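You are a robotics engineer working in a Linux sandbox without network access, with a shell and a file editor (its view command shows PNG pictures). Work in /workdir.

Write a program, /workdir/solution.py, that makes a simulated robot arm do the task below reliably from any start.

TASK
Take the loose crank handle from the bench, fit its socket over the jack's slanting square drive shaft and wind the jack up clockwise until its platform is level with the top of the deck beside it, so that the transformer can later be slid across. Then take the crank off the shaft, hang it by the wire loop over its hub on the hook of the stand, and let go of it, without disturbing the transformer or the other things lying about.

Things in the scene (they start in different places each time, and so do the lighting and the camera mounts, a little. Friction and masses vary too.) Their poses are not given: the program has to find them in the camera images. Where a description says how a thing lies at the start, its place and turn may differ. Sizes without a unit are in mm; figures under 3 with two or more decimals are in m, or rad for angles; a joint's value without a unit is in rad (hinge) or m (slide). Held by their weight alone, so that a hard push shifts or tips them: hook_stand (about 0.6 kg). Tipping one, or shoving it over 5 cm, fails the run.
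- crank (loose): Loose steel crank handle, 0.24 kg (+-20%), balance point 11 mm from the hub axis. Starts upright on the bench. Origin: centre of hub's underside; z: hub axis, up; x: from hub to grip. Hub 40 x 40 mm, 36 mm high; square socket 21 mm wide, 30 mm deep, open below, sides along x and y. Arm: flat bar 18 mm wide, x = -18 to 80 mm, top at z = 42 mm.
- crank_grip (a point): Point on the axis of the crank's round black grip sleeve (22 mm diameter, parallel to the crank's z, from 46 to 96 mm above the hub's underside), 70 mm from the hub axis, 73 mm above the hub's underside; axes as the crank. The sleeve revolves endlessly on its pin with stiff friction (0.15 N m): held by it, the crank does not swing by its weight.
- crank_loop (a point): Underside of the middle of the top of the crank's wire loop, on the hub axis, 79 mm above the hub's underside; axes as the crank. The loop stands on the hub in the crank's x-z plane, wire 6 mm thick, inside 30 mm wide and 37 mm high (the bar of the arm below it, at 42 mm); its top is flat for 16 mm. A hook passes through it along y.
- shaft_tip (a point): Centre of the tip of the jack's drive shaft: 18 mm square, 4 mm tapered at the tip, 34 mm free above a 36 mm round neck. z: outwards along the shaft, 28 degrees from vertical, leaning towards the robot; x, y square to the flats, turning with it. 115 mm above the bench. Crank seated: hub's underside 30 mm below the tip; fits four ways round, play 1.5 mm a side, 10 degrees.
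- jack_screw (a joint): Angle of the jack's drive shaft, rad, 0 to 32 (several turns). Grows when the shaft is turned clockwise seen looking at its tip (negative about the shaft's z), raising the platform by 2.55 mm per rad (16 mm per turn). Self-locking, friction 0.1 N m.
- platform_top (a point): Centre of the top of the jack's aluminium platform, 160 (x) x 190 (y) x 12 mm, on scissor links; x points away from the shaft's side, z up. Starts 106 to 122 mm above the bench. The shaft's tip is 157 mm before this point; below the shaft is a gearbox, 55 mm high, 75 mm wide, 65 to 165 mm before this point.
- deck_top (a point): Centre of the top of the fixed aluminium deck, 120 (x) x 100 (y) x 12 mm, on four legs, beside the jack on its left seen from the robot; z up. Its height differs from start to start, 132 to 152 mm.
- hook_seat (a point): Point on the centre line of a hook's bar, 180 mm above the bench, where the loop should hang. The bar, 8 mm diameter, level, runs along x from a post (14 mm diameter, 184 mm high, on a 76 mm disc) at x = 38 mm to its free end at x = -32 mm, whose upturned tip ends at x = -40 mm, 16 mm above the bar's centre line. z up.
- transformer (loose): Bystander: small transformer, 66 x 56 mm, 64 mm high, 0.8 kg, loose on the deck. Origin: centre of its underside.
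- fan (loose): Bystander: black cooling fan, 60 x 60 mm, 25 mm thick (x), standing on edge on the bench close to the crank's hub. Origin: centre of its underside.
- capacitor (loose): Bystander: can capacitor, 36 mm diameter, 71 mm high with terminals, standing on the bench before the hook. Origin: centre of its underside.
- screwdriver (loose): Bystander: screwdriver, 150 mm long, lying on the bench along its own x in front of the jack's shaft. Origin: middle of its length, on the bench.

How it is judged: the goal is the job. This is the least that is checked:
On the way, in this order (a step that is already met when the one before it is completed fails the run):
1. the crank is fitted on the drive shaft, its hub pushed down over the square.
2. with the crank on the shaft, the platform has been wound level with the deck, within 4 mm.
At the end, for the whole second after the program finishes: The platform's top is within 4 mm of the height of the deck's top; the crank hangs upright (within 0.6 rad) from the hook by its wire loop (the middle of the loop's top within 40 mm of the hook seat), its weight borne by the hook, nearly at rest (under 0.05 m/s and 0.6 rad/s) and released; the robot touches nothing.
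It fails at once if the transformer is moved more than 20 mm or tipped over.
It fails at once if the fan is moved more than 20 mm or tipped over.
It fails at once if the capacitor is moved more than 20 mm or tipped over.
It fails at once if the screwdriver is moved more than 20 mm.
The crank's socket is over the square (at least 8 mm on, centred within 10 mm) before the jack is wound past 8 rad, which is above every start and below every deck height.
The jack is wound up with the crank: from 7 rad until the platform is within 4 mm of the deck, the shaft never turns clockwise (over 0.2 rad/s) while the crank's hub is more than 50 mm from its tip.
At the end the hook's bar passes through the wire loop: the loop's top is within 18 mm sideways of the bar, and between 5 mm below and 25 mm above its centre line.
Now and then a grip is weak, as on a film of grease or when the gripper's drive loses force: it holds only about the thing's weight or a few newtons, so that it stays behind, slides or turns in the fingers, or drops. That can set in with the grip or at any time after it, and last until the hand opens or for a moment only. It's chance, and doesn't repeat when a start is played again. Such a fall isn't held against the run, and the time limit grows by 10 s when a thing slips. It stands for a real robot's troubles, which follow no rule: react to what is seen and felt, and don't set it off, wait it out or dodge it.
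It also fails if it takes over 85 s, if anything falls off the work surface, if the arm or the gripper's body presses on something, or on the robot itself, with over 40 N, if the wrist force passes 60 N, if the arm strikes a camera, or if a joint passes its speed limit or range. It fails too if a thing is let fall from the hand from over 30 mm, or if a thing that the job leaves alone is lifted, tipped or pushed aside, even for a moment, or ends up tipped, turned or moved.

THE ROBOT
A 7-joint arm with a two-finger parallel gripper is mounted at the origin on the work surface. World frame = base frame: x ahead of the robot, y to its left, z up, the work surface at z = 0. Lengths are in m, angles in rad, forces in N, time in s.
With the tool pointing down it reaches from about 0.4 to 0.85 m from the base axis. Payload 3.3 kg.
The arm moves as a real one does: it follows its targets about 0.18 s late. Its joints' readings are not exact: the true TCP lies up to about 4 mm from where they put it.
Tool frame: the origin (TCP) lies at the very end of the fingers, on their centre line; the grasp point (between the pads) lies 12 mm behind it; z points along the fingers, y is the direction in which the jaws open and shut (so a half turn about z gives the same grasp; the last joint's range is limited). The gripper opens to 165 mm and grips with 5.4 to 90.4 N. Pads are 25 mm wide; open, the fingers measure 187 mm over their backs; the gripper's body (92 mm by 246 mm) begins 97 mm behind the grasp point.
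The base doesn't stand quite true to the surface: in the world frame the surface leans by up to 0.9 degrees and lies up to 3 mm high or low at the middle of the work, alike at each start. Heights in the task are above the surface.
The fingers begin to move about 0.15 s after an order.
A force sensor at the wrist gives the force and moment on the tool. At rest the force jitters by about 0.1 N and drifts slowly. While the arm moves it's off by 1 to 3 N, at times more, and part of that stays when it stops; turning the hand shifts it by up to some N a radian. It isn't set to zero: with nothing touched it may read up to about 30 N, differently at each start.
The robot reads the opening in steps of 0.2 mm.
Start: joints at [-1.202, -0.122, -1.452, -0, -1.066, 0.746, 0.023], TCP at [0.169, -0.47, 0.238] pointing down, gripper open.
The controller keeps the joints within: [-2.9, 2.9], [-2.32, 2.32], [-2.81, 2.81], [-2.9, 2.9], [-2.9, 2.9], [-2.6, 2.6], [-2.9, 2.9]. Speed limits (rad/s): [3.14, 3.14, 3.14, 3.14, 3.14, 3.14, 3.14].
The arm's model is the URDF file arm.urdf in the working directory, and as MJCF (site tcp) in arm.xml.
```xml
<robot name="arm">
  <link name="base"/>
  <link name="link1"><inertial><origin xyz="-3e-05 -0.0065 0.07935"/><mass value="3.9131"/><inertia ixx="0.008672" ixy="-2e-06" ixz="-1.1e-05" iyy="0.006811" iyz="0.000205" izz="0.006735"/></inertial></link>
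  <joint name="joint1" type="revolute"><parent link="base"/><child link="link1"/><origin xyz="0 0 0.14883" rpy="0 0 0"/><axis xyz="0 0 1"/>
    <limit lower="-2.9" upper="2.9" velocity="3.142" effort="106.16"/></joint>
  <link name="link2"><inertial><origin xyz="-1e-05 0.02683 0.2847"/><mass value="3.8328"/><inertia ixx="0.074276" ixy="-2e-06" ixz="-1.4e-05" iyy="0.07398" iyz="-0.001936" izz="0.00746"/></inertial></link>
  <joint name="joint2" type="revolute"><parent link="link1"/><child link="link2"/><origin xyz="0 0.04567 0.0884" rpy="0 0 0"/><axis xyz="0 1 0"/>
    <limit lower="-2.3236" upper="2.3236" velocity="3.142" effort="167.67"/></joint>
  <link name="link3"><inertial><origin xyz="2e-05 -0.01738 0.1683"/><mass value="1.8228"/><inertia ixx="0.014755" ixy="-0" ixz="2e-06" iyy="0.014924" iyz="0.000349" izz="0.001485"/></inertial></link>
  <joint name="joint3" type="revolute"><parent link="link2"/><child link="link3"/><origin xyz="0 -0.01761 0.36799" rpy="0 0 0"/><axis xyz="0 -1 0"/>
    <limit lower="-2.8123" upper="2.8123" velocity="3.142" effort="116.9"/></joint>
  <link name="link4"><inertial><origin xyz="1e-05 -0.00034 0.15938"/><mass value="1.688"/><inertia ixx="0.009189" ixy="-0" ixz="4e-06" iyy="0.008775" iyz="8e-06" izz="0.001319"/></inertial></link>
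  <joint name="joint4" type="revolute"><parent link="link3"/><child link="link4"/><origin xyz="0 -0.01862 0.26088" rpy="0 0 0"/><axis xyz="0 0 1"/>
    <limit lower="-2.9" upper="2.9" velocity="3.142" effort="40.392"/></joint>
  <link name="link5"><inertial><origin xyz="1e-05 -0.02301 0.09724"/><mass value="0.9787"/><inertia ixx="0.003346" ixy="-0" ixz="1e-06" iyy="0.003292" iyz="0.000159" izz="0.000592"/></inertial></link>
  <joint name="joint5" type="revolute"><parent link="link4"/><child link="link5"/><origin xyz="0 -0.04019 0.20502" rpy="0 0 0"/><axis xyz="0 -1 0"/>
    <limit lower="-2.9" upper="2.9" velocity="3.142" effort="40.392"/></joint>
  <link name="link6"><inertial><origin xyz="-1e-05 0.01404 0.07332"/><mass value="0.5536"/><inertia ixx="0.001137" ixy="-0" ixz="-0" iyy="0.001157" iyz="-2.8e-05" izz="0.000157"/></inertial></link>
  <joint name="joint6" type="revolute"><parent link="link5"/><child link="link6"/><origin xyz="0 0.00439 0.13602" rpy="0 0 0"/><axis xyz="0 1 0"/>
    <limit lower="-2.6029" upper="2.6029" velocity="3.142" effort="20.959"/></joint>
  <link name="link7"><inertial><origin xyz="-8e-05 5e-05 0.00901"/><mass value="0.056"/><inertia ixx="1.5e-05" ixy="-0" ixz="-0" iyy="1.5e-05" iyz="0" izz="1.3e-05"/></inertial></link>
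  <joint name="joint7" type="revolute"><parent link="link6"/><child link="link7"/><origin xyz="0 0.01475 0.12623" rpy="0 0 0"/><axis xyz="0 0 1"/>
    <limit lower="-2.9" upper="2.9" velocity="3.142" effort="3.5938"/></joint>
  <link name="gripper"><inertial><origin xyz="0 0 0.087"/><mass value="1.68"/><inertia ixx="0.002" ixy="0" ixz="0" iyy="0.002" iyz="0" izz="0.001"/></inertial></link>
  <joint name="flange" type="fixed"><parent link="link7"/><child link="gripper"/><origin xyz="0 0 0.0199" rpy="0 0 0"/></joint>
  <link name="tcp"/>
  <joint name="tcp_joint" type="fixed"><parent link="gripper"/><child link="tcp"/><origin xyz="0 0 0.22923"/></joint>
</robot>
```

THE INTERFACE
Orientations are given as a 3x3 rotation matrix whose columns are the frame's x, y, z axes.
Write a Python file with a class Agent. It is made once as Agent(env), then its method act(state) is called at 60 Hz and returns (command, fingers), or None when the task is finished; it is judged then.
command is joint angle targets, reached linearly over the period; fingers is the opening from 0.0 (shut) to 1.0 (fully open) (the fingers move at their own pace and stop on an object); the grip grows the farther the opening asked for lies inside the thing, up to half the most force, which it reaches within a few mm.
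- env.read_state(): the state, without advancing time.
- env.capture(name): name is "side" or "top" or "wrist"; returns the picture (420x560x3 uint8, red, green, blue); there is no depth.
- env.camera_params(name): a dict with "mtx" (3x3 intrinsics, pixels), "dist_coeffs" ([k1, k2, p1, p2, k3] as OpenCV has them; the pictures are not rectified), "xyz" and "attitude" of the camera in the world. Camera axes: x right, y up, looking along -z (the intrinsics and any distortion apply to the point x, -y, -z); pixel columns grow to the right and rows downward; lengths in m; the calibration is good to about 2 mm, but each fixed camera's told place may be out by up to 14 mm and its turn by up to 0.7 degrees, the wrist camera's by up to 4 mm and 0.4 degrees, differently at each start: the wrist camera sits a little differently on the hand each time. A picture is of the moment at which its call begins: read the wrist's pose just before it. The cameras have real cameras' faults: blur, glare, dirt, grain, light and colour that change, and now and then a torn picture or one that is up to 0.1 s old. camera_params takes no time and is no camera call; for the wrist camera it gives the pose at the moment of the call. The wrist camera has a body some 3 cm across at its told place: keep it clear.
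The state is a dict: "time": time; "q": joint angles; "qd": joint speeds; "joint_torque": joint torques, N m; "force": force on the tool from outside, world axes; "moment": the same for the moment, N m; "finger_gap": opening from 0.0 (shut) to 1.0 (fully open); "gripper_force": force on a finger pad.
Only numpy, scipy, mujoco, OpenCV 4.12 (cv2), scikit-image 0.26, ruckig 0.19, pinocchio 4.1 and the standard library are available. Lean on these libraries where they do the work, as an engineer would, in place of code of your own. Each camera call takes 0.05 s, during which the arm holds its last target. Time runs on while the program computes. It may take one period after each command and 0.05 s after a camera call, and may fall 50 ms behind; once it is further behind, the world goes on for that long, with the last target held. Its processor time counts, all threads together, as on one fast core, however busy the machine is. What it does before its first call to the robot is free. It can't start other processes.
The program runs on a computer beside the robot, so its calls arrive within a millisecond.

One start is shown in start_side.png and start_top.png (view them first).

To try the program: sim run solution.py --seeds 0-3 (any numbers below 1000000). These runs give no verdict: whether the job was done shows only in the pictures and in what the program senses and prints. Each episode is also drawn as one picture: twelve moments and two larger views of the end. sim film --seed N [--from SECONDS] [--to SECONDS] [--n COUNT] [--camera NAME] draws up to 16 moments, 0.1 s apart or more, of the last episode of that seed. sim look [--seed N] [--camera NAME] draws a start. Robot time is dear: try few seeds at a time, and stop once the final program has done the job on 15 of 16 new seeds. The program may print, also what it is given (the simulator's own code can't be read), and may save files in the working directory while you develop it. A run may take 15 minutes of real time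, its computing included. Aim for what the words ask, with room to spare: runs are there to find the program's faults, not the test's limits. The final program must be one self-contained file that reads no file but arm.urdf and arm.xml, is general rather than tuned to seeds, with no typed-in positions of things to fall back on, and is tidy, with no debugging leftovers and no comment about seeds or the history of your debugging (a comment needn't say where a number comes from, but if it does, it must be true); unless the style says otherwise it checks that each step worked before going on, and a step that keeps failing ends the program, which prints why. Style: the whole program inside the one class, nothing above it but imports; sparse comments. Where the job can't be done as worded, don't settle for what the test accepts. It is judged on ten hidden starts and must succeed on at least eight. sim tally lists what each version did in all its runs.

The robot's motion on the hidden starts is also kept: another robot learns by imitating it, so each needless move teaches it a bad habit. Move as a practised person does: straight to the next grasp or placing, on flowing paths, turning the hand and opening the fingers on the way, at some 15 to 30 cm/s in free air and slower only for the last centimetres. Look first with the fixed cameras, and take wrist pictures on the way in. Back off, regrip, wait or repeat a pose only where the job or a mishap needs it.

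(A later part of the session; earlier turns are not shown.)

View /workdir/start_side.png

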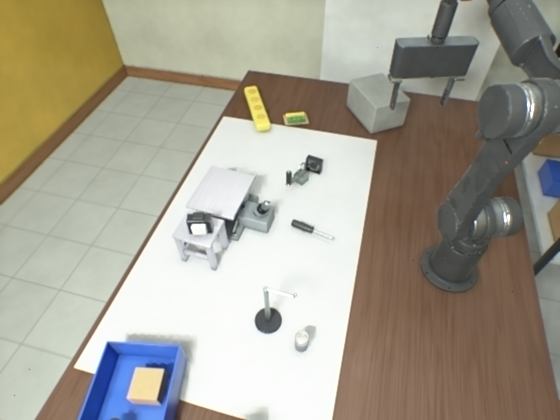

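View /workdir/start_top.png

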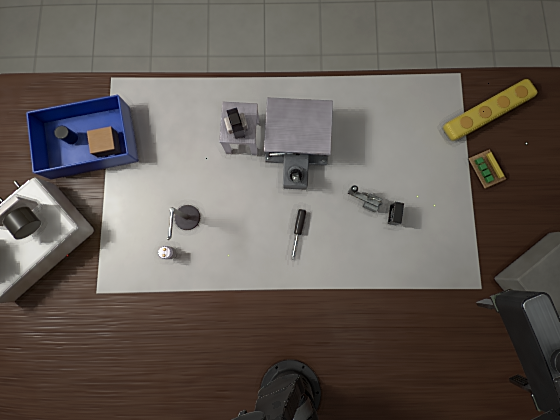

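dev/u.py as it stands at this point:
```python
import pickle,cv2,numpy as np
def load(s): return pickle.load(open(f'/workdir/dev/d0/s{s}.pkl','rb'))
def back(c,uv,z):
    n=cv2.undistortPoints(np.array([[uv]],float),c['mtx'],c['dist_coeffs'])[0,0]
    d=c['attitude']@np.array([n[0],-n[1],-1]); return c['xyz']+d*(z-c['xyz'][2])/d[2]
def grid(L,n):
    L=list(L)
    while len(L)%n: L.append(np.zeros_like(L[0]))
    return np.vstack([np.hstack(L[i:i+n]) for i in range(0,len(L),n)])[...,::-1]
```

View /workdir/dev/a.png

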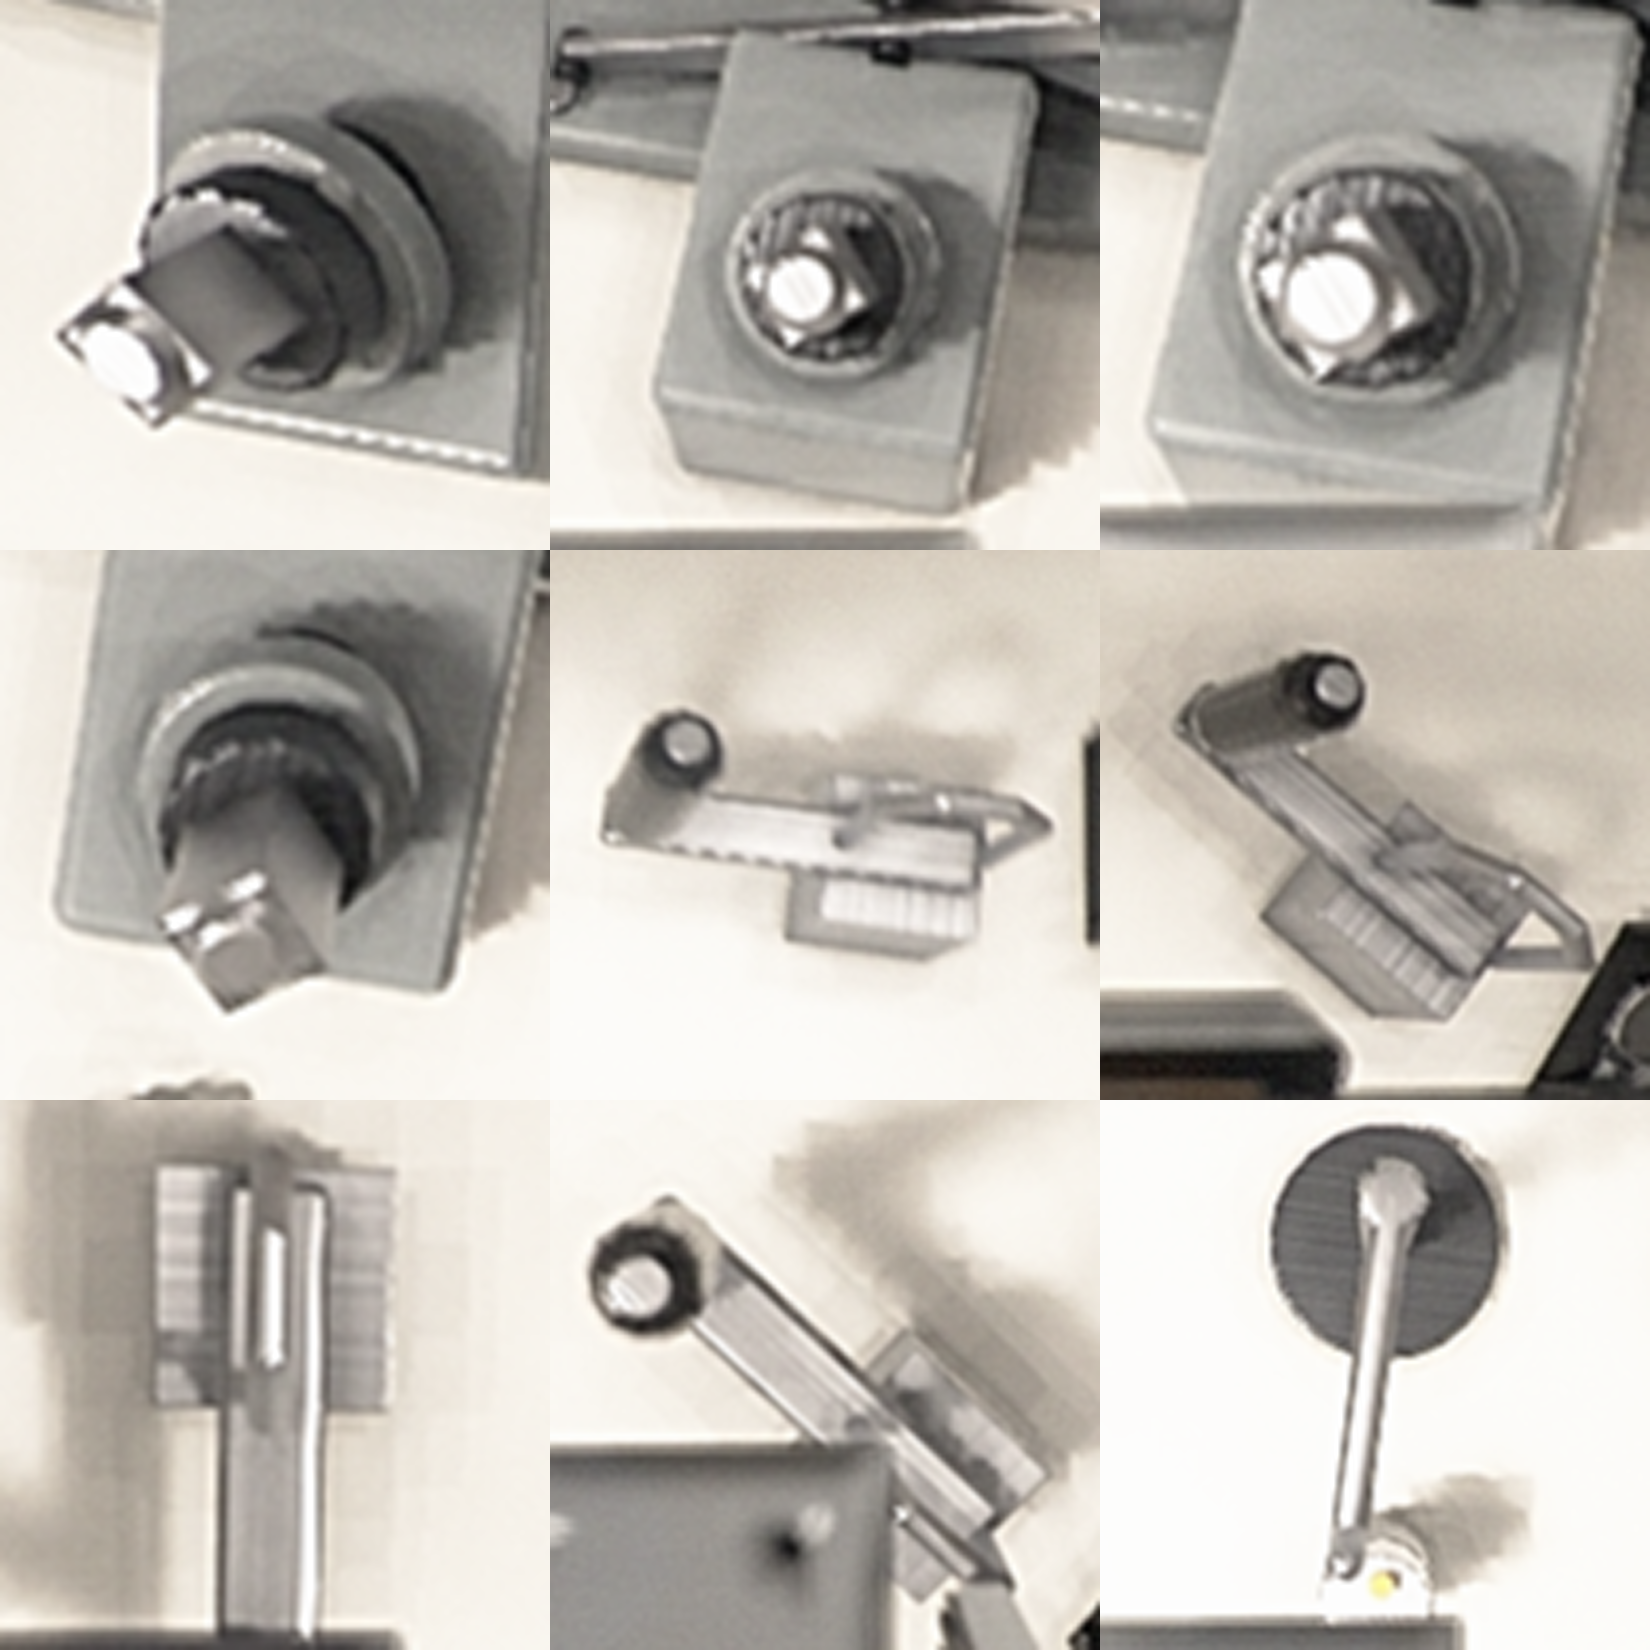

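```bash
cd /workdir && python - <<'E'
import sys; sys.path.insert(0,'dev')
from u import *
import mujoco; print(mujoco.__version__, mujoco.mj_multiRay.__doc__[:900])
from scipy.optimize import least_squares
from scipy.spatial.transform import Rotation as Ro
O=[load(s) for s in range(20)]
c=O[0]['wrist'][0]
def gm(o):
    im=np.mean([cv2.undistort(i,c['mtx'],c['dist_coeffs']) for i in o['wrist'][1]],0).astype(np.float32)
    g=cv2.GaussianBlur(np.log(im+15),(0,0),1.0)
    m=np.sqrt((cv2.Sobel(g,-1,1,0)**2+cv2.Sobel(g,-1,0,1)**2).sum(2)); return m/(m+.5),im
G=[gm(o) for o in O]
# patches: centre u,v, half sizes in image 3
P=[(118,248,16,22),(394,248,16,22),(178,204,14,18),(280,204,14,18),(345,323,30,8)]
def match(T,g,u,v,R=16):
    h,w=T.shape; r=cv2.matchTemplate(g[v-h//2-R:v+h//2+R,u-w//2-R:u+w//2+R],T,cv2.TM_CCOEFF_NORMED)
    j,i=np.unravel_index(r[1:-1,1:-1].argmax(),(2*R-1,2*R-1)); i+=1;j+=1
    f=lambda a,b,c:.5*(a-c)/(a-2*b+c-1e-9)
    return i-R+f(*r[j,i-1:i+2]),j-R+f(*r[j-1:j+2,i])
D=np.zeros((20,5,2)); tiles=[]
for k,(u,v,a,b) in enumerate(P):
    T=G[3][0][v-b:v+b,u-a:u+a]
    for it in range(3):
        D[:,k]=[match(T,g[0],u,v) for g in G]
        if k==4: D[:,k,0]=0
        T=np.mean([cv2.getRectSubPix(g[0],(2*a,2*b),(u+d[0]-.5,v+d[1]-.5)) for g,d in zip(G,D[:,k])],0)
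    m=D[:,k].mean(0); D[:,k]-=m
    A=np.mean([cv2.warpAffine(g[1],np.float32([[1,0,-d[0]],[0,1,-d[1]]]),(560,420)) for g,d in zip(G,D[:,k])],0)
    np.save(f'dev/mean{k}.npy',A)
    u0,v0=u-40,v-25; t=cv2.resize(A[v0:v0+80,u0:u0+80],None,fx=7,fy=7,interpolation=cv2.INTER_CUBIC)
    for x in range((u0+9)//10*10,u0+80,10): cv2.line(t,(int((x-u0+.5)*7),0),(int((x-u0+.5)*7),559),(0,255,0),1); cv2.putText(t,str(x),(int((x-u0+.5)*7),12),0,.4,(0,0,255))
    for x in range((v0+9)//10*10,v0+80,10): cv2.line(t,(0,int((x-v0+.5)*7)),(559,int((x-v0+.5)*7)),(0,255,0),1); cv2.putText(t,str(x),(0,int((x-v0+.5)*7)),0,.4,(0,0,255))
    tiles.append(t.clip(0,255).astype(np.uint8))
print(D.reshape(20,10).round(1))
for ax in (0,1): print('ratio',np.polyfit(D[:,2:4,ax].mean(1),D[:,:2,ax].mean(1),1), np.std(D[:,:2,ax].mean(1)-np.polyval(np.polyfit(D[:,2:4,ax].mean(1),D[:,:2,ax].mean(1),1),D[:,2:4,ax].mean(1))))
print(np.polyfit(D[:,2:4,1].mean(1),D[:,4,1],1))
cv2.imwrite('dev/a.png',grid(tiles+[cv2.resize(np.load('dev/mean2.npy')[150:420,60:330].astype(np.uint8),(560,560))],3))
E
```

View /workdir/dev/a.png

```text
3.10.0 mj_multiRay(m: mujoco._structs.MjModel, d: mujoco._structs.MjData, pnt: typing.Annotated[numpy.typing.NDArray[numpy.float64], "[3, 1]"], vec: typing.Annotated[numpy.typing.NDArray[numpy.float64], "[m, 1]"], geomgroup: typing.Annotated[numpy.typing.NDArray[numpy.uint8], "[6, 1]"] | None, flg_static: bool, bodyexclude: typing.SupportsInt | typing.SupportsIndex, geomid: typing.Annotated[numpy.typing.NDArray[numpy.int32], "[m, 1]", "flags.writeable"], dist: typing.Annotated[numpy.typing.NDArray[numpy.float64], "[m, 1]", "flags.writeable"], normal: typing.Annotated[numpy.typing.NDArray[numpy.float64], "[m, 1]", "flags.writeable"] | None, nray: typing.SupportsInt | typing.SupportsIndex, cutoff: typing.SupportsFloat | typing.SupportsIndex) -> None

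Intersect multiple rays emanating from a single point, compute normals if given. Similar semantics to mj_ray, but vec, normal and dist are arrays. G
[[  1.3   4.2   2.    2.1   7.9   7.1   6.8   6.8   0.    5. ]
 [ -3.8   1.8  -4.6   1.1  -8.4   3.5 -10.7   3.9   0.    2.4]
 [  3.2   1.9   0.8   3.4   6.5   7.9   2.2   8.8   0.    4.7]
 [ -0.7  -0.1   1.1  -0.8   2.3  -2.6   1.4  -2.1   0.   -0.5]
 [  2.3  -3.1  -0.9  -3.9   6.5  -9.1   1.4 -10.1   0.  -12.5]
 [  2.8  -7.    2.1  -5.9   8.7 -15.8   4.5 -15.1   0.  -16. ]
 [  0.6   0.9   3.    0.2   5.3  -0.2  10.6  -9.3   0.    3.1]
 [ -1.1   0.2  -1.   -0.6  -3.7  -2.5  -5.4  -2.    0.   -1.8]
 [ -1.2  -0.3  -1.7   1.   -3.6   0.8  -5.    2.3   0.    1.2]
 [  2.9  -1.5   3.2  -1.8   8.   -1.    6.6  -0.6   0.   -0.8]
 [ -2.2   1.6  -5.9   0.7  -3.8   4.2  -9.8   5.    0.   -0.6]
 [  4.7   2.8   1.5   3.    9.3   7.2   4.8   8.3   0.    4.1]
 [ -2.2  -2.1   0.3  -2.6  -0.4  -6.6   0.6  -6.    0.   -3. ]
 [  3.3  -0.6   4.9  -0.6   8.7  -0.1   8.4   0.2   0.    1.5]
 [  1.6   2.    1.4   1.    6.9   5.2   5.    5.7   0.    3.1]
 [ -7.   -0.3  -4.8  -0.6 -44.6  -4.8 -14.5  -4.2   0.   -1.8]
 [ -0.8   2.7  -0.6   3.2  -1.4   7.7  -2.6   7.5   0.    6.8]
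 [ -2.1  -4.4   1.2  -3.   -3.6 -11.   -1.9 -10.1   0.   -4.9]
 [  0.6   2.7   1.6   3.8   3.6   8.    4.6   7.9   0.    9.9]
 [ -2.3  -1.4  -3.8   0.3  -4.1   2.1  -7.2   3.1   0.    0.1]]
ratio [2.75410472e-01 9.93013661e-17] 1.068886860175404
ratio [3.53033442e-01 3.77034875e-16] 0.8217082034747047
[7.67077102e-01 4.22030806e-16]
```

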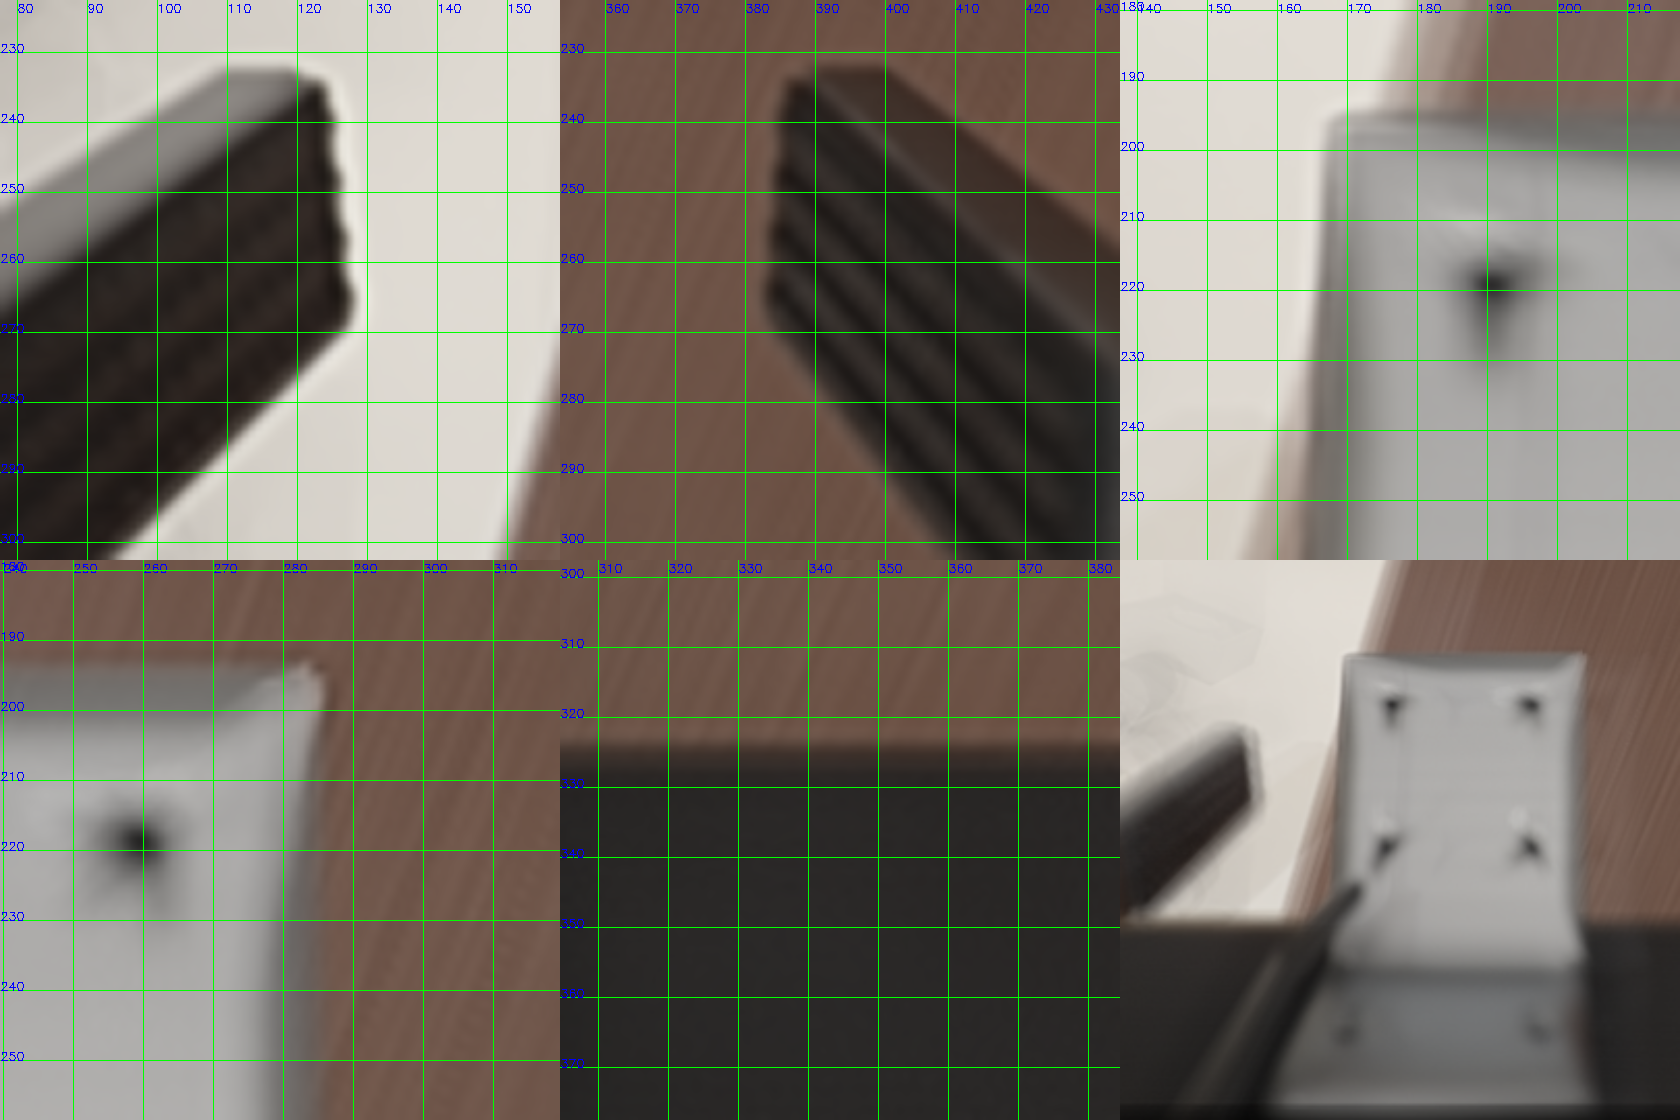

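```bash
cd /workdir && cat > dev/head.py <<'E'
import itertools
from types import SimpleNamespace

import cv2
import mujoco
import numpy as np
from scipy.spatial.transform import Rotation


class Agent:
E
cat > dev/vision.py <<'E'
    # ---- geometry ----

    @staticmethod
    def turn(vector):
        return cv2.Rodrigues(np.asarray(vector, float))[0]

    @staticmethod
    def rotvec(R):
        return Rotation.from_matrix(R).as_rotvec()

    @staticmethod
    def unit(v):
        return v / (np.linalg.norm(v, axis=-1, keepdims=True) + 1e-12)

    @staticmethod
    def wrap(angle, period=2 * np.pi):
        return (angle + period / 2) % period - period / 2

    def yawed(self, angle):
        return self.turn([0, 0, angle])

    # ---- scene model: every body has six joints, which a Kalman filter estimates ----

    def build_scene(self):
        def box(x0, x1, y0, y1, z0, z1):
            return 'box', np.array([x0, y0, z0]) / 1e3, np.array([x1, y1, z1]) / 1e3, 0

        def rod(a, b, radius):
            return 'cylinder', np.array(a) / 1e3, np.array(b) / 1e3, radius / 1e3

        wire = [(18, 0, 42), (18, 0, 72), (8, 0, 82), (-8, 0, 82), (-18, 0, 72), (-18, 0, 42)]
        crank = [box(-20, 20, -20, 20, 0, 36), box(-18, 80, -9, 9, 36, 42), rod((70, 0, 46), (70, 0, 96), 11)]
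        crank += [rod(a, b, 3) for a, b in zip(wire, wire[1:])]
        crank = [(kind, a + self.HUB, b + self.HUB, r) for kind, a, b, r in crank]
        # name: parent, shapes (mm), prior spread of x, y, z (mm) and of the three turns (degrees)
        bodies = {
            'top': (None, [], [7, 7, 7, .35, .35, .35]),
            'side': (None, [], [7, 7, 7, .35, .35, .35]),
            'arm_error': (None, [], [2, 2, 2, .25, .25, .25]),
            'shake': ('arm_error', [], [.4, .4, .4, .06, .06, .06]),
            'hand': ('shake', [box(-13, 13, 0, 13, -110, 0), box(-13, 13, -13, 0, -110, 0)], [0] * 6),
            'wrist': ('hand', [], [2, 2, 2, .2, .2, .2]),
            'held': ('hand', crank, [0] * 6),
            'bench': (None, [], [0, 0, 2, .5, .5, 0]),
            'crank': ('bench', crank, [0] * 6),
            'stand': ('bench', [rod((38, 0, 0), (38, 0, 8), 38), rod((38, 0, 8), (38, 0, 184), 7),
                                rod((31, 0, 180), (-32, 0, 180), 4), rod((-32, 0, 180), (-40, 0, 196), 4)], [0] * 6),
            'jack': ('bench', [box(-165, -65, -37.5, 37.5, 0, 55), box(-85, 85, -90, 90, 0, 10)], [0] * 6),
            'platform': ('jack', [box(-80, 80, -95, 95, -12, 0)], [0, 0, 6, 0, 0, 0]),
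            'deck': ('jack', [box(-60, 60, -50, 50, -12, 0)], [6, 6, 7, 0, 0, 1]),
            'neck': ('jack', [rod((0, 0, -52), (0, 0, -34), 18), rod((0, 0, -62), (0, 0, -52), 24)], [0] * 6),
            'shaft': ('neck', [box(-9, 9, -9, 9, -34, -4)], [0] * 6),
        }
        joints = ''.join(f'<joint type="{kind}" axis="{axis}"/>'
                         for kind in ('slide', 'hinge') for axis in ('1 0 0', '0 1 0', '0 0 1'))

        def text(v):
            return ' '.join(map(str, v))

        def geom(kind, a, b, r):
            if kind == 'box':
                return f'<geom type="box" pos="{text((a + b) / 2)}" size="{text((b - a) / 2)}"/>'
            return f'<geom type="cylinder" fromto="{text(a)} {text(b)}" size="{r}"/>'

        def children(parent):
            return ''.join(f'<body name="{name}">{joints}{"".join(geom(*s) for s in shapes)}{children(name)}</body>'
                           for name, (above, shapes, _) in bodies.items() if above == parent)

        self.scene = mujoco.MjModel.from_xml_string(
            '<mujoco><compiler boundmass="1" boundinertia="1"/><option><flag midphase="disable"/></option>'
            f'<worldbody>{children(None)}</worldbody></mujoco>')
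        self.scene.body_sameframe[:] = self.scene.geom_sameframe[:] = 0
        self.world = mujoco.MjData(self.scene)
        self.cov = np.zeros((self.scene.nv, self.scene.nv))
        self.dofs, self.edges, self.prior = {}, {}, {}
        for name, (_, shapes, spread) in bodies.items():
            first = self.scene.body(name).dofadr[0]
            self.dofs[name] = slice(first, first + 6)
            self.place(name, np.zeros(3), np.eye(3), spread)
            self.prior[name] = self.cov[self.dofs[name], self.dofs[name]].copy()
            if shapes:
                self.edges[name] = np.vstack([self.shape_edges(*s) for s in shapes])
        self.edges['hand'] = np.vstack([self.line_edge(np.array(a) / 1e3, np.array(b) / 1e3, np.zeros(3))
                                        for a, b in self.HAND_MARKS])
        self.place('bench', [.55, 0, 0], np.eye(3))
        self.place('platform', [0, 0, .114], np.eye(3))
        self.place('deck', [0, .16, .142], np.eye(3))
        self.place('neck', [-.157, 0, .115], self.turn([0, -np.radians(28), 0]))
        self.show('crank', False)
        self.show('held', False)

    def line_edge(self, a, b, outward, radius=0.):
        """Rows of point, tangent, outward direction and, for a rod's outline, its signed radius."""
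        n = int(np.clip(np.linalg.norm(b - a) / .004, 3, 14))
        return [np.r_[a + (b - a) * (i + .5) / n, self.unit(b - a), outward, radius] for i in range(n)]

    def shape_edges(self, kind, a, b, radius):
        rows = []
        if kind == 'box':
            for axis, corner in itertools.product(range(3), itertools.product((0, 1), repeat=2)):
                high = np.insert(corner, axis, 0)
                start, along = np.where(high, b, a), np.eye(3)[axis]
                rows += self.line_edge(start, start + along * (b - a), self.unit((2 * high - 1) * (1 - along)))
            return rows
        axis = self.unit(b - a)
        rows = self.line_edge(a, b, np.zeros(3), radius) + self.line_edge(a, b, np.zeros(3), -radius)
        if radius > .005:
            count = int(10 + 500 * radius)
            for i, (end, sign) in itertools.product(range(count), ((a, -1), (b, 1))):
                out = self.turn(axis * 2 * np.pi * i / count) @ self.unit(np.cross(axis, [0, 1, 0]))
                rows.append(np.r_[end + radius * out, np.cross(axis, out), self.unit(out + sign * axis), 0])
        return rows

    def place(self, name, p, R, spread=None):
        """Set a body's pose in its parent. Giving a spread forgets what was known of it."""
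        body, dofs = self.scene.body(name), self.dofs[name]
        body.pos[:] = p
        mujoco.mju_mat2Quat(body.quat, np.ravel(R))
        if spread is not None:
            self.world.qpos[dofs] = self.cov[dofs] = self.cov[:, dofs] = 0
            self.loosen(name, spread)
        mujoco.mj_kinematics(self.scene, self.world)

    def loosen(self, name, spread):
        dofs = self.dofs[name]
        self.cov[dofs, dofs] += np.diag(np.r_[np.divide(spread[:3], 1e3), np.radians(spread[3:])] ** 2)

    def show(self, name, shown):
        self.scene.geom_group[self.scene.geom_bodyid == self.scene.body(name).id] = 0 if shown else 1

    def pose(self, name, frame=None):
        body = self.world.body(name)
        p, R = body.xpos.copy(), body.xmat.reshape(3, 3).copy()
        if frame is None:
            return p, R
        origin, axes = self.pose(frame)
        return axes.T @ (p - origin), axes.T @ R

    def move_hand_model(self, state):
        p, R = self.fk(state['q'])
        last, last_R = self.scene.body('arm_error').pos.copy(), self.pose('hand', 'shake')[1]
        # The arm's own error fades into a new one as the hand travels.
        keep = np.exp(-np.linalg.norm(p - last) - .1 * np.linalg.norm(self.rotvec(R @ last_R.T)))
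        dofs = self.dofs['arm_error']
        self.world.qpos[dofs] *= keep
        self.cov[dofs] *= keep
        self.cov[:, dofs] *= keep
        self.cov[dofs, dofs] += (1 - keep ** 2) * self.prior['arm_error']
        fingers = self.scene.body('hand').geomadr[0]
        self.scene.geom_pos[fingers:fingers + 2, 1] = np.array([1, -1]) * (state['finger_gap'] * self.STROKE / 2 + .0065)
        self.place('arm_error', p, np.eye(3))
        self.place('hand', np.zeros(3), R)
        self.place('shake', np.zeros(3), np.eye(3), [0] * 6)
        return p, R

    # ---- vision ----

    def picture(self, camera):
        state, told = self.env.read_state(), self.env.camera_params(camera)
        image = self.env.capture(camera)
        p, R = self.move_hand_model(state)
        if camera == 'wrist':
            self.place(camera, R.T @ (told['xyz'] - p), R.T @ told['attitude'])
        else:
            self.place(camera, told['xyz'], told['attitude'])
        # The picture may be a little old, so the hand's place along its way is less sure.
        drift = .04 * self.jacobian() @ state['qd']
        self.cov[self.dofs['shake'], self.dofs['shake']] = self.prior['shake'] + np.outer(drift, drift)
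        K = told['mtx']
        if camera not in self.rectify:
            self.rectify[camera] = cv2.initUndistortRectifyMap(K, told['dist_coeffs'], None, K, (560, 420), cv2.CV_16SC2)
        grey = cv2.remap(cv2.cvtColor(image, cv2.COLOR_RGB2GRAY).astype(np.float32), *self.rectify[camera],
                         cv2.INTER_LINEAR, borderMode=cv2.BORDER_REPLICATE)
        grey = cv2.GaussianBlur(grey, (0, 0), .7)
        gx, gy = cv2.Sobel(grey, -1, 1, 0, scale=.125), cv2.Sobel(grey, -1, 0, 1, scale=.125)
        power = gx * gx + gy * gy
        floor = 6 * float(np.median(power[::5, ::5])) + (.018 * float(grey.mean())) ** 2
        soft = 1 / (power + floor)
        lines = cv2.merge([(gx * gx - gy * gy) * soft, 2 * gx * gy * soft])
        return SimpleNamespace(camera=camera, focal=np.diag(K)[:2] * [1, -1], centre=K[:2, 2], floor=floor,
                               gradient=cv2.merge([gx, gy]), soft=soft, lines=lines,
                               blurred=cv2.GaussianBlur(lines, (0, 0), 1.8))

    def project(self, view, points):
        eye, R = self.pose(view.camera)
        local = (points - eye) @ R
        return view.centre + view.focal * local[..., :2] / np.maximum(-local[..., 2:], 1e-3)

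    @staticmethod
    def sample(image, pixels):
        return cv2.remap(image, pixels.astype(np.float32), None, cv2.INTER_LINEAR)

    def cast(self, eye, points):
        """How far before each point the line of sight meets a body; -inf where it meets none."""
        n = len(points)
        hit, distance = np.zeros(n, np.int32), np.zeros(n)
        mujoco.mj_multiRay(self.scene, self.world, eye, self.unit(points - eye).ravel(),
                           np.array([1, 0, 0, 0, 0, 0], np.uint8), True, -1, hit, distance, None, n, 10.)
        return np.where(hit < 0, -np.inf, np.linalg.norm(points - eye, axis=1) - distance)

    def edge_points(self, view, rows):
        eye, parts = self.pose(view.camera)[0], []
        for name, row in rows.items():
            p, R = self.pose(name)
            parts.append(np.hstack([row[:, :3] @ R.T + p, row[:, 3:6] @ R.T, row[:, 6:9] @ R.T, row[:, 9:]]))
        point, tangent, outward, radius = np.hsplit(np.vstack(parts), [3, 6, 9])
        across = self.unit(np.cross(tangent, point - eye))
        point, outward = point + radius * across, outward + np.sign(radius) * across
        across *= np.where(np.sum(across * outward, 1, keepdims=True) < 0, -1, 1)
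        pixel = self.project(view, point)
        along = self.unit(self.project(view, point + 1e-3 * tangent) - pixel)
        normal = along[:, ::-1] * [1, -1]
        normal *= np.sign(np.sum(normal * (self.project(view, point + 1e-3 * across) - pixel), 1, keepdims=True))
        end_on = np.abs(np.sum(tangent * self.unit(point - eye), 1)) > .93
        return SimpleNamespace(point=point, outward=outward, across=across, pixel=pixel, normal=normal, end_on=end_on)

    def visible(self, view, names):
        rows, eye = {}, self.pose(view.camera)[0]
        for name in names:
            e = self.edge_points(view, {name: self.edges[name]})
            u, v = e.pixel.T
            seen = (u > 6) & (u < 553) & (v > 6) & (v < 413) & ~e.end_on
            if name != 'hand' and seen.any():
                seen &= self.cast(eye, e.point + 4e-4 * e.outward) < 5e-4
                if view.camera == 'wrist':
                    left, top = self.project(view, self.pose('hand')[0] + self.pose('hand')[1] @ self.BRACKET)
                    seen &= (v < top + 98) & ~((v > top - 5) & (u > left - 8) & (u < left + 124))
            rows[name] = self.edges[name][seen]
        return rows

    def pixel_jacobian(self, view, rows, points):
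        mujoco.mj_comPos(self.scene, self.world)

        def motion(name, at):
            linear, angular = np.zeros((2, 3, self.scene.nv))
            mujoco.mj_jacBody(self.scene, self.world, linear, angular, self.scene.body(name).id)
            lever = np.cross(np.eye(3), (at - self.pose(name)[0])[:, None])
            return linear + lever.transpose(0, 2, 1) @ angular

        groups = np.split(points, np.cumsum([len(r) for r in rows.values()])[:-1])
        relative = np.vstack([motion(name, at) for name, at in zip(rows, groups)]) - motion(view.camera, points)
        eye, R = self.pose(view.camera)
        local = (points - eye) @ R
        lens = (R.T[:2] - (local[:, :2] / local[:, 2:])[..., None] * R.T[2]) * (view.focal / -local[:, 2:])[..., None]
        return lens @ relative

    def search(self, view, rows):
        """The state change, within its uncertainty, that best lays the model's edges on the picture's."""
        e = self.edge_points(view, rows)
        pick = np.linspace(0, len(e.point) - 1, min(len(e.point), 120)).astype(int)
        values, vectors = np.linalg.eigh(self.cov)
        root = vectors * np.sqrt(np.maximum(values, 0))
        shifts = self.pixel_jacobian(view, rows, e.point)[pick].reshape(2 * len(pick), -1) @ root
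        values, vectors = np.linalg.eigh(shifts.T @ shifts / len(pick))
        size, modes = np.sqrt(np.maximum(values[-6:], 1e-9)), vectors[:, -6:]
        shifts = (shifts @ modes).T.astype(np.float32)
        nx, ny = e.normal[pick].T
        wanted = np.c_[nx * nx - ny * ny, 2 * nx * ny].astype(np.float32).ravel() / len(pick)
        pixel = e.pixel[pick].astype(np.float32).ravel()
        best = np.zeros((1, 6))
        rounds = ((view.blurred, 1.3 * size * (size > 1), 1500 if size[-1] > 4 else 300),
                  (view.blurred, np.minimum(size, 1.5), 400), (view.lines, np.minimum(size, .9), 400),
                  (view.lines, np.minimum(size, .4), 200))
        for image, step, count in rounds:
            z = np.vstack([best, best[np.arange(count) % len(best)] + self.random.normal(size=(count, 6)) * step / size])
            found = self.sample(image, (pixel + z.astype(np.float32) @ shifts).reshape(len(z), -1, 2))
            score = found.reshape(len(z), -1) @ wanted - .006 * np.sum(z * z, 1)
            best = z[np.argsort(-score)[:12]]
        return root @ modes @ best[0]

    def match(self, view, e, reach):
        """Offset of the nearest strong edge along each normal, and how far it is trusted."""
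        steps = np.arange(-4, 4.1, .5)
        line = e.pixel[:, None] + steps[:, None] * e.normal[:, None]
        along = (e.normal[:, ::-1] * [1, -1])[:, None]
        gradient = sum(self.sample(view.gradient, line + k * along) for k in (-1.2, 0, 1.2)) / 3
        strength = np.abs(np.sum(gradient * e.normal[:, None], 2))
        before, here, after = strength[:, :-2], strength[:, 1:-1], strength[:, 2:]
        peaks = here * (here >= before) * (here > after) * np.exp(-.5 * (steps[1:-1] / reach) ** 2)
        at = np.arange(len(line)), peaks.argmax(1)
        offset = steps[1:-1][at[1]] + .25 * (before - after)[at] / np.minimum((before - 2 * here + after)[at], -1e-6)
        trust = (here[at] ** 2 / (np.sum(gradient[:, 1:-1][at] ** 2, 1) + view.floor)) ** 2 * (peaks[at] > 0)
        return np.clip(offset, -4, 4), trust

    def fit(self, view, names, least=.3):
        """Update the estimate from one picture; returns the share of edges that were found."""
        rows = self.visible(view, names)
        if sum(map(len, rows.values())) < 25:
            return 0.
        x, start = self.world.qpos, self.world.qpos.copy()
        x += self.search(view, rows)
        mujoco.mj_kinematics(self.scene, self.world)
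        yield
        rows = self.visible(view, names)
        share = 0.
        if sum(map(len, rows.values())) >= 25:
            for reach in (2., 1.5, 1.2, 1.2):
                e = self.edge_points(view, rows)
                J = np.einsum('nk,nkj->nj', e.normal, self.pixel_jacobian(view, rows, e.point))
                offset, trust = self.match(view, e, reach)
                weighted = J.T * (trust / (1 + (offset / (.6 * reach)) ** 2) / self.PIXEL_NOISE ** 2)
                cov = np.linalg.solve(np.eye(len(x)) + self.cov @ weighted @ J, self.cov)
                x[:] = start + cov @ weighted @ (offset + J @ (x - start))
                mujoco.mj_kinematics(self.scene, self.world)
            share = float(np.mean((trust > .25) & (np.abs(offset) < 1)))
        if share >= least:
            self.cov = (cov + cov.T) / 2
        else:
            x[:] = start
            mujoco.mj_kinematics(self.scene, self.world)
        yield
        return share

    def sweep(self, views, name, parts, height, attitudes, slack):
        """Score a thing that is darker than the bench at every place and given attitude; best first."""
        cell, margin = .005, 36
        xs, ys = np.arange(.28, .88, cell), np.arange(-.46, .46, cell)
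        wide = np.stack(np.meshgrid(xs[0] + cell * np.arange(-margin, len(xs) + margin),
                                    ys[0] + cell * np.arange(-margin, len(ys) + margin), indexing='ij'), -1)
        origin, axes = self.pose('bench')
        total = np.zeros((len(attitudes), len(xs), len(ys)), np.float32)
        for view in views:
            eye, R = self.pose(view.camera)
            slope = cv2.GaussianBlur(view.gradient * np.sqrt(view.soft)[..., None], (0, 0), .7)
            lens = np.c_[np.diag([*view.focal, 1])[:, :2], -np.r_[view.centre, 1]] @ R.T
            layers = {}
            for k, attitude in enumerate(attitudes):
                self.place(name, [0, 0, height], attitude, [0] * 6)
                e = self.edge_points(view, self.visible(view, parts))
                outline = np.flatnonzero(self.cast(eye, e.point + .004 * e.across) == -np.inf)
                outline = outline[np.linspace(0, len(outline) - 1, 70).astype(int)]
                score = np.zeros((len(xs), len(ys)), np.float32)
                cells = np.round((e.point[outline] - origin) @ axes / cell).astype(int)
                for (i, j, level), normal in zip(cells, e.normal[outline] / len(outline)):
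                    if level not in layers:
                        corner = origin + axes @ np.r_[wide[0, 0] - origin[:2], level * cell] - eye
                        warp = lens @ np.c_[axes[:, 1] * cell, axes[:, 0] * cell, corner]
                        layers[level] = cv2.split(cv2.warpPerspective(
                            slope, warp, wide.shape[1::-1], flags=cv2.INTER_LINEAR | cv2.WARP_INVERSE_MAP))
                    for layer, weight in zip(layers[level], normal):
                        score = cv2.scaleAdd(layer[margin + i:, margin + j:][:len(xs), :len(ys)], weight, score)
                total[k] += cv2.dilate(score, np.ones((slack, slack))) / len(views)
                total[k] += .2 * score / len(views)
        return np.stack(np.meshgrid(xs, ys, indexing='ij'), -1) - origin[:2], total
E
cat > dev/t1.py <<'E'
import sys,time; sys.path.insert(0,'/workdir/dev')
from u import *
src=open('/workdir/dev/head.py').read()+'''
    STROKE=.165
    HUB=np.array([-.07,0,-.073])
    PIXEL_NOISE=1.2
    BRACKET=np.array([-.0637,.0113,-.139])
    HAND_MARKS=[((-63.7,11.3,-139),(-63.7,-13.5,-139)),((-63.7,11.3,-139),(-58,11.6,-140.4)),((-63.7,-13.5,-139),(-58,-13.5,-140.4))]+[((x,y,z),(12.5,y,-3.5)) for y in (82.5,-82.5) for x,z in ((-12.5,-3.5),(12.5,-45))]
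    def __init__(self,env):
        self.env=env; self.arm=mujoco.MjModel.from_xml_path('/workdir/arm.xml'); self.joints=mujoco.MjData(self.arm)
        self.rectify={}; self.random=np.random.default_rng(0); self.build_scene()
    def fk(self,q):
        self.joints.qpos[:]=q; mujoco.mj_kinematics(self.arm,self.joints)
        return self.joints.site_xpos[0].copy(), self.joints.site_xmat[0].reshape(3,3).copy()
    def jacobian(self):
        J=np.zeros((6,7)); mujoco.mj_comPos(self.arm,self.joints); mujoco.mj_jacSite(self.arm,self.joints,J[:3],J[3:],0); return J
'''+open('/workdir/dev/vision.py').read()
exec(src)
cv2.setNumThreads(1)
class Env:
    def set(s,st,c,im): s.st,s.c,s.im=st,c,im
    def read_state(s): return s.st
    def camera_params(s,n): return s.c
    def capture(s,n): return s.im
def run(g):
    try:
        while True: next(g)
    except StopIteration as e: return e.value
def pic(a,n,st,c,im):
    a.env.set(st,c,im); v=a.picture(n); v.im=cv2.undistort(im,c['mtx'],c['dist_coeffs']); return v
def draw(a,v,names,k=3,box=None):
    im=cv2.resize(v.im,None,fx=k,fy=k,interpolation=cv2.INTER_CUBIC)
    rows=a.visible(v,names)
    if sum(map(len,rows.values())):
        e=a.edge_points(v,rows)
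        for p,n in zip(e.pixel,e.normal):
            t=np.array([n[1],-n[0]])*.8; f=lambda x:tuple(int(i) for i in ((x+.5)*k-.5)*16)
            cv2.line(im,f(p-t),f(p+t),(255,0,0),1,cv2.LINE_AA,4)
    if box: im=im[box[1]*k:box[3]*k,box[0]*k:box[2]*k]
    return im
JACK=['jack','platform','deck','neck']
def find(a,views,name,parts,h,yaws,slack,spread,avoid=()):
    t=time.process_time()
    att=[a.yawed(y) for y in yaws]
    xy,S=a.sweep(views,name,parts,h,att,slack)
    for p,r in avoid: S[:,np.linalg.norm(xy-p[:2],axis=2)<r]=0
    k,i,j=np.unravel_index(S.argmax(),S.shape); s=S.max()
    S[:,np.linalg.norm(xy-xy[i,j],axis=2)<.04]=0
    a.place(name,np.r_[xy[i,j],h],att[k],spread); t1=time.process_time()
    q=[run(a.fit(v,parts,.2)) for v in views]
    p,R=a.pose(name)
    print(f' {name} {s:.2f}/{S.max():.2f} q',np.round(q,2),(p*1e3).round(),round(np.degrees(np.arctan2(R[1,0],R[0,0]))),f'{t1-t:.2f} {time.process_time()-t1:.2f}',end='')
def first(a,views):
    find(a,views,'jack',JACK,0,np.radians(np.arange(-36,37,6)),7,[12,12,0,0,0,4])
    av=[(a.pose('jack','bench')[0],.15),(a.pose('deck','bench')[0],.08),(a.pose('neck','bench')[0],.06)]
    find(a,views,'stand',['stand'],0,np.radians(np.arange(-180,180,15)),3,[6,6,0,0,0,8],av)
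    a.show('crank',True)
    find(a,views,'crank',['crank'],.073,np.radians(np.arange(-180,180,10)),3,[6,6,0,0,0,6],av+[(a.pose('stand','bench')[0],.08)])
    print('\n    deck',(a.pose('deck','jack')[0]*1e3).round(1),(a.pose('platform','jack')[0]*1e3).round(1))
if __name__=='__main__':
    A=[];B=[]
    for s in range(20):
        o=load(s); a=Agent(Env()); print(s,end='')
        w=pic(a,'wrist',o['st'],o['wrist'][0],o['wrist'][1][0]); print(' hand %.2f'%run(a.fit(w,['hand'])),(a.world.qpos[a.dofs['wrist']]*1e3).round(1))
        views=[pic(a,n,o['st'],o[n][0],o[n][1][0]) for n in ('side','top')]
        first(a,views)
        A.append(draw(a,views[1],JACK+['crank','stand'],2,(130,50,470,290))); B.append(draw(a,views[0],JACK+['crank','stand'],2,(140,110,390,360)))
    cv2.imwrite('/workdir/dev/a.png',grid(A[:12],3));cv2.imwrite('/workdir/dev/b.png',grid(B[:12],4))
E
OMP_NUM_THREADS=1 OPENBLAS_NUM_THREADS=1 python dev/t1.py
```

```text
0 hand 0.80 [-1.7  1.3 -0.7  1.  -4.2 -1.1]
Traceback (most recent call last):
  File "/workdir/dev/t1.py", line 66, in <module>
    first(a,views)
    ~~~~~^^^^^^^^^
  File "/workdir/dev/t1.py", line 54, in first
    find(a,views,'jack',JACK,0,np.radians(np.arange(-36,37,6)),7,[12,12,0,0,0,4])
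    ~~~~^^^^^^^^^^^^^^^^^^^^^^^^^^^^^^^^^^^^^^^^^^^^^^^^^^^^^^^^^^^^^^^^^^^^^^^^^
  File "/workdir/dev/t1.py", line 45, in find
    xy,S=a.sweep(views,name,parts,h,att,slack)
         ~~~~~~~^^^^^^^^^^^^^^^^^^^^^^^^^^^^^^
  File "<string>", line 365, in sweep
cv2.error: OpenCV(4.12.0) /io/opencv/modules/core/src/matmul.dispatch.cpp:657: error: (-215:Assertion failed) src1.size == src2.size in function 'scaleAdd'
```

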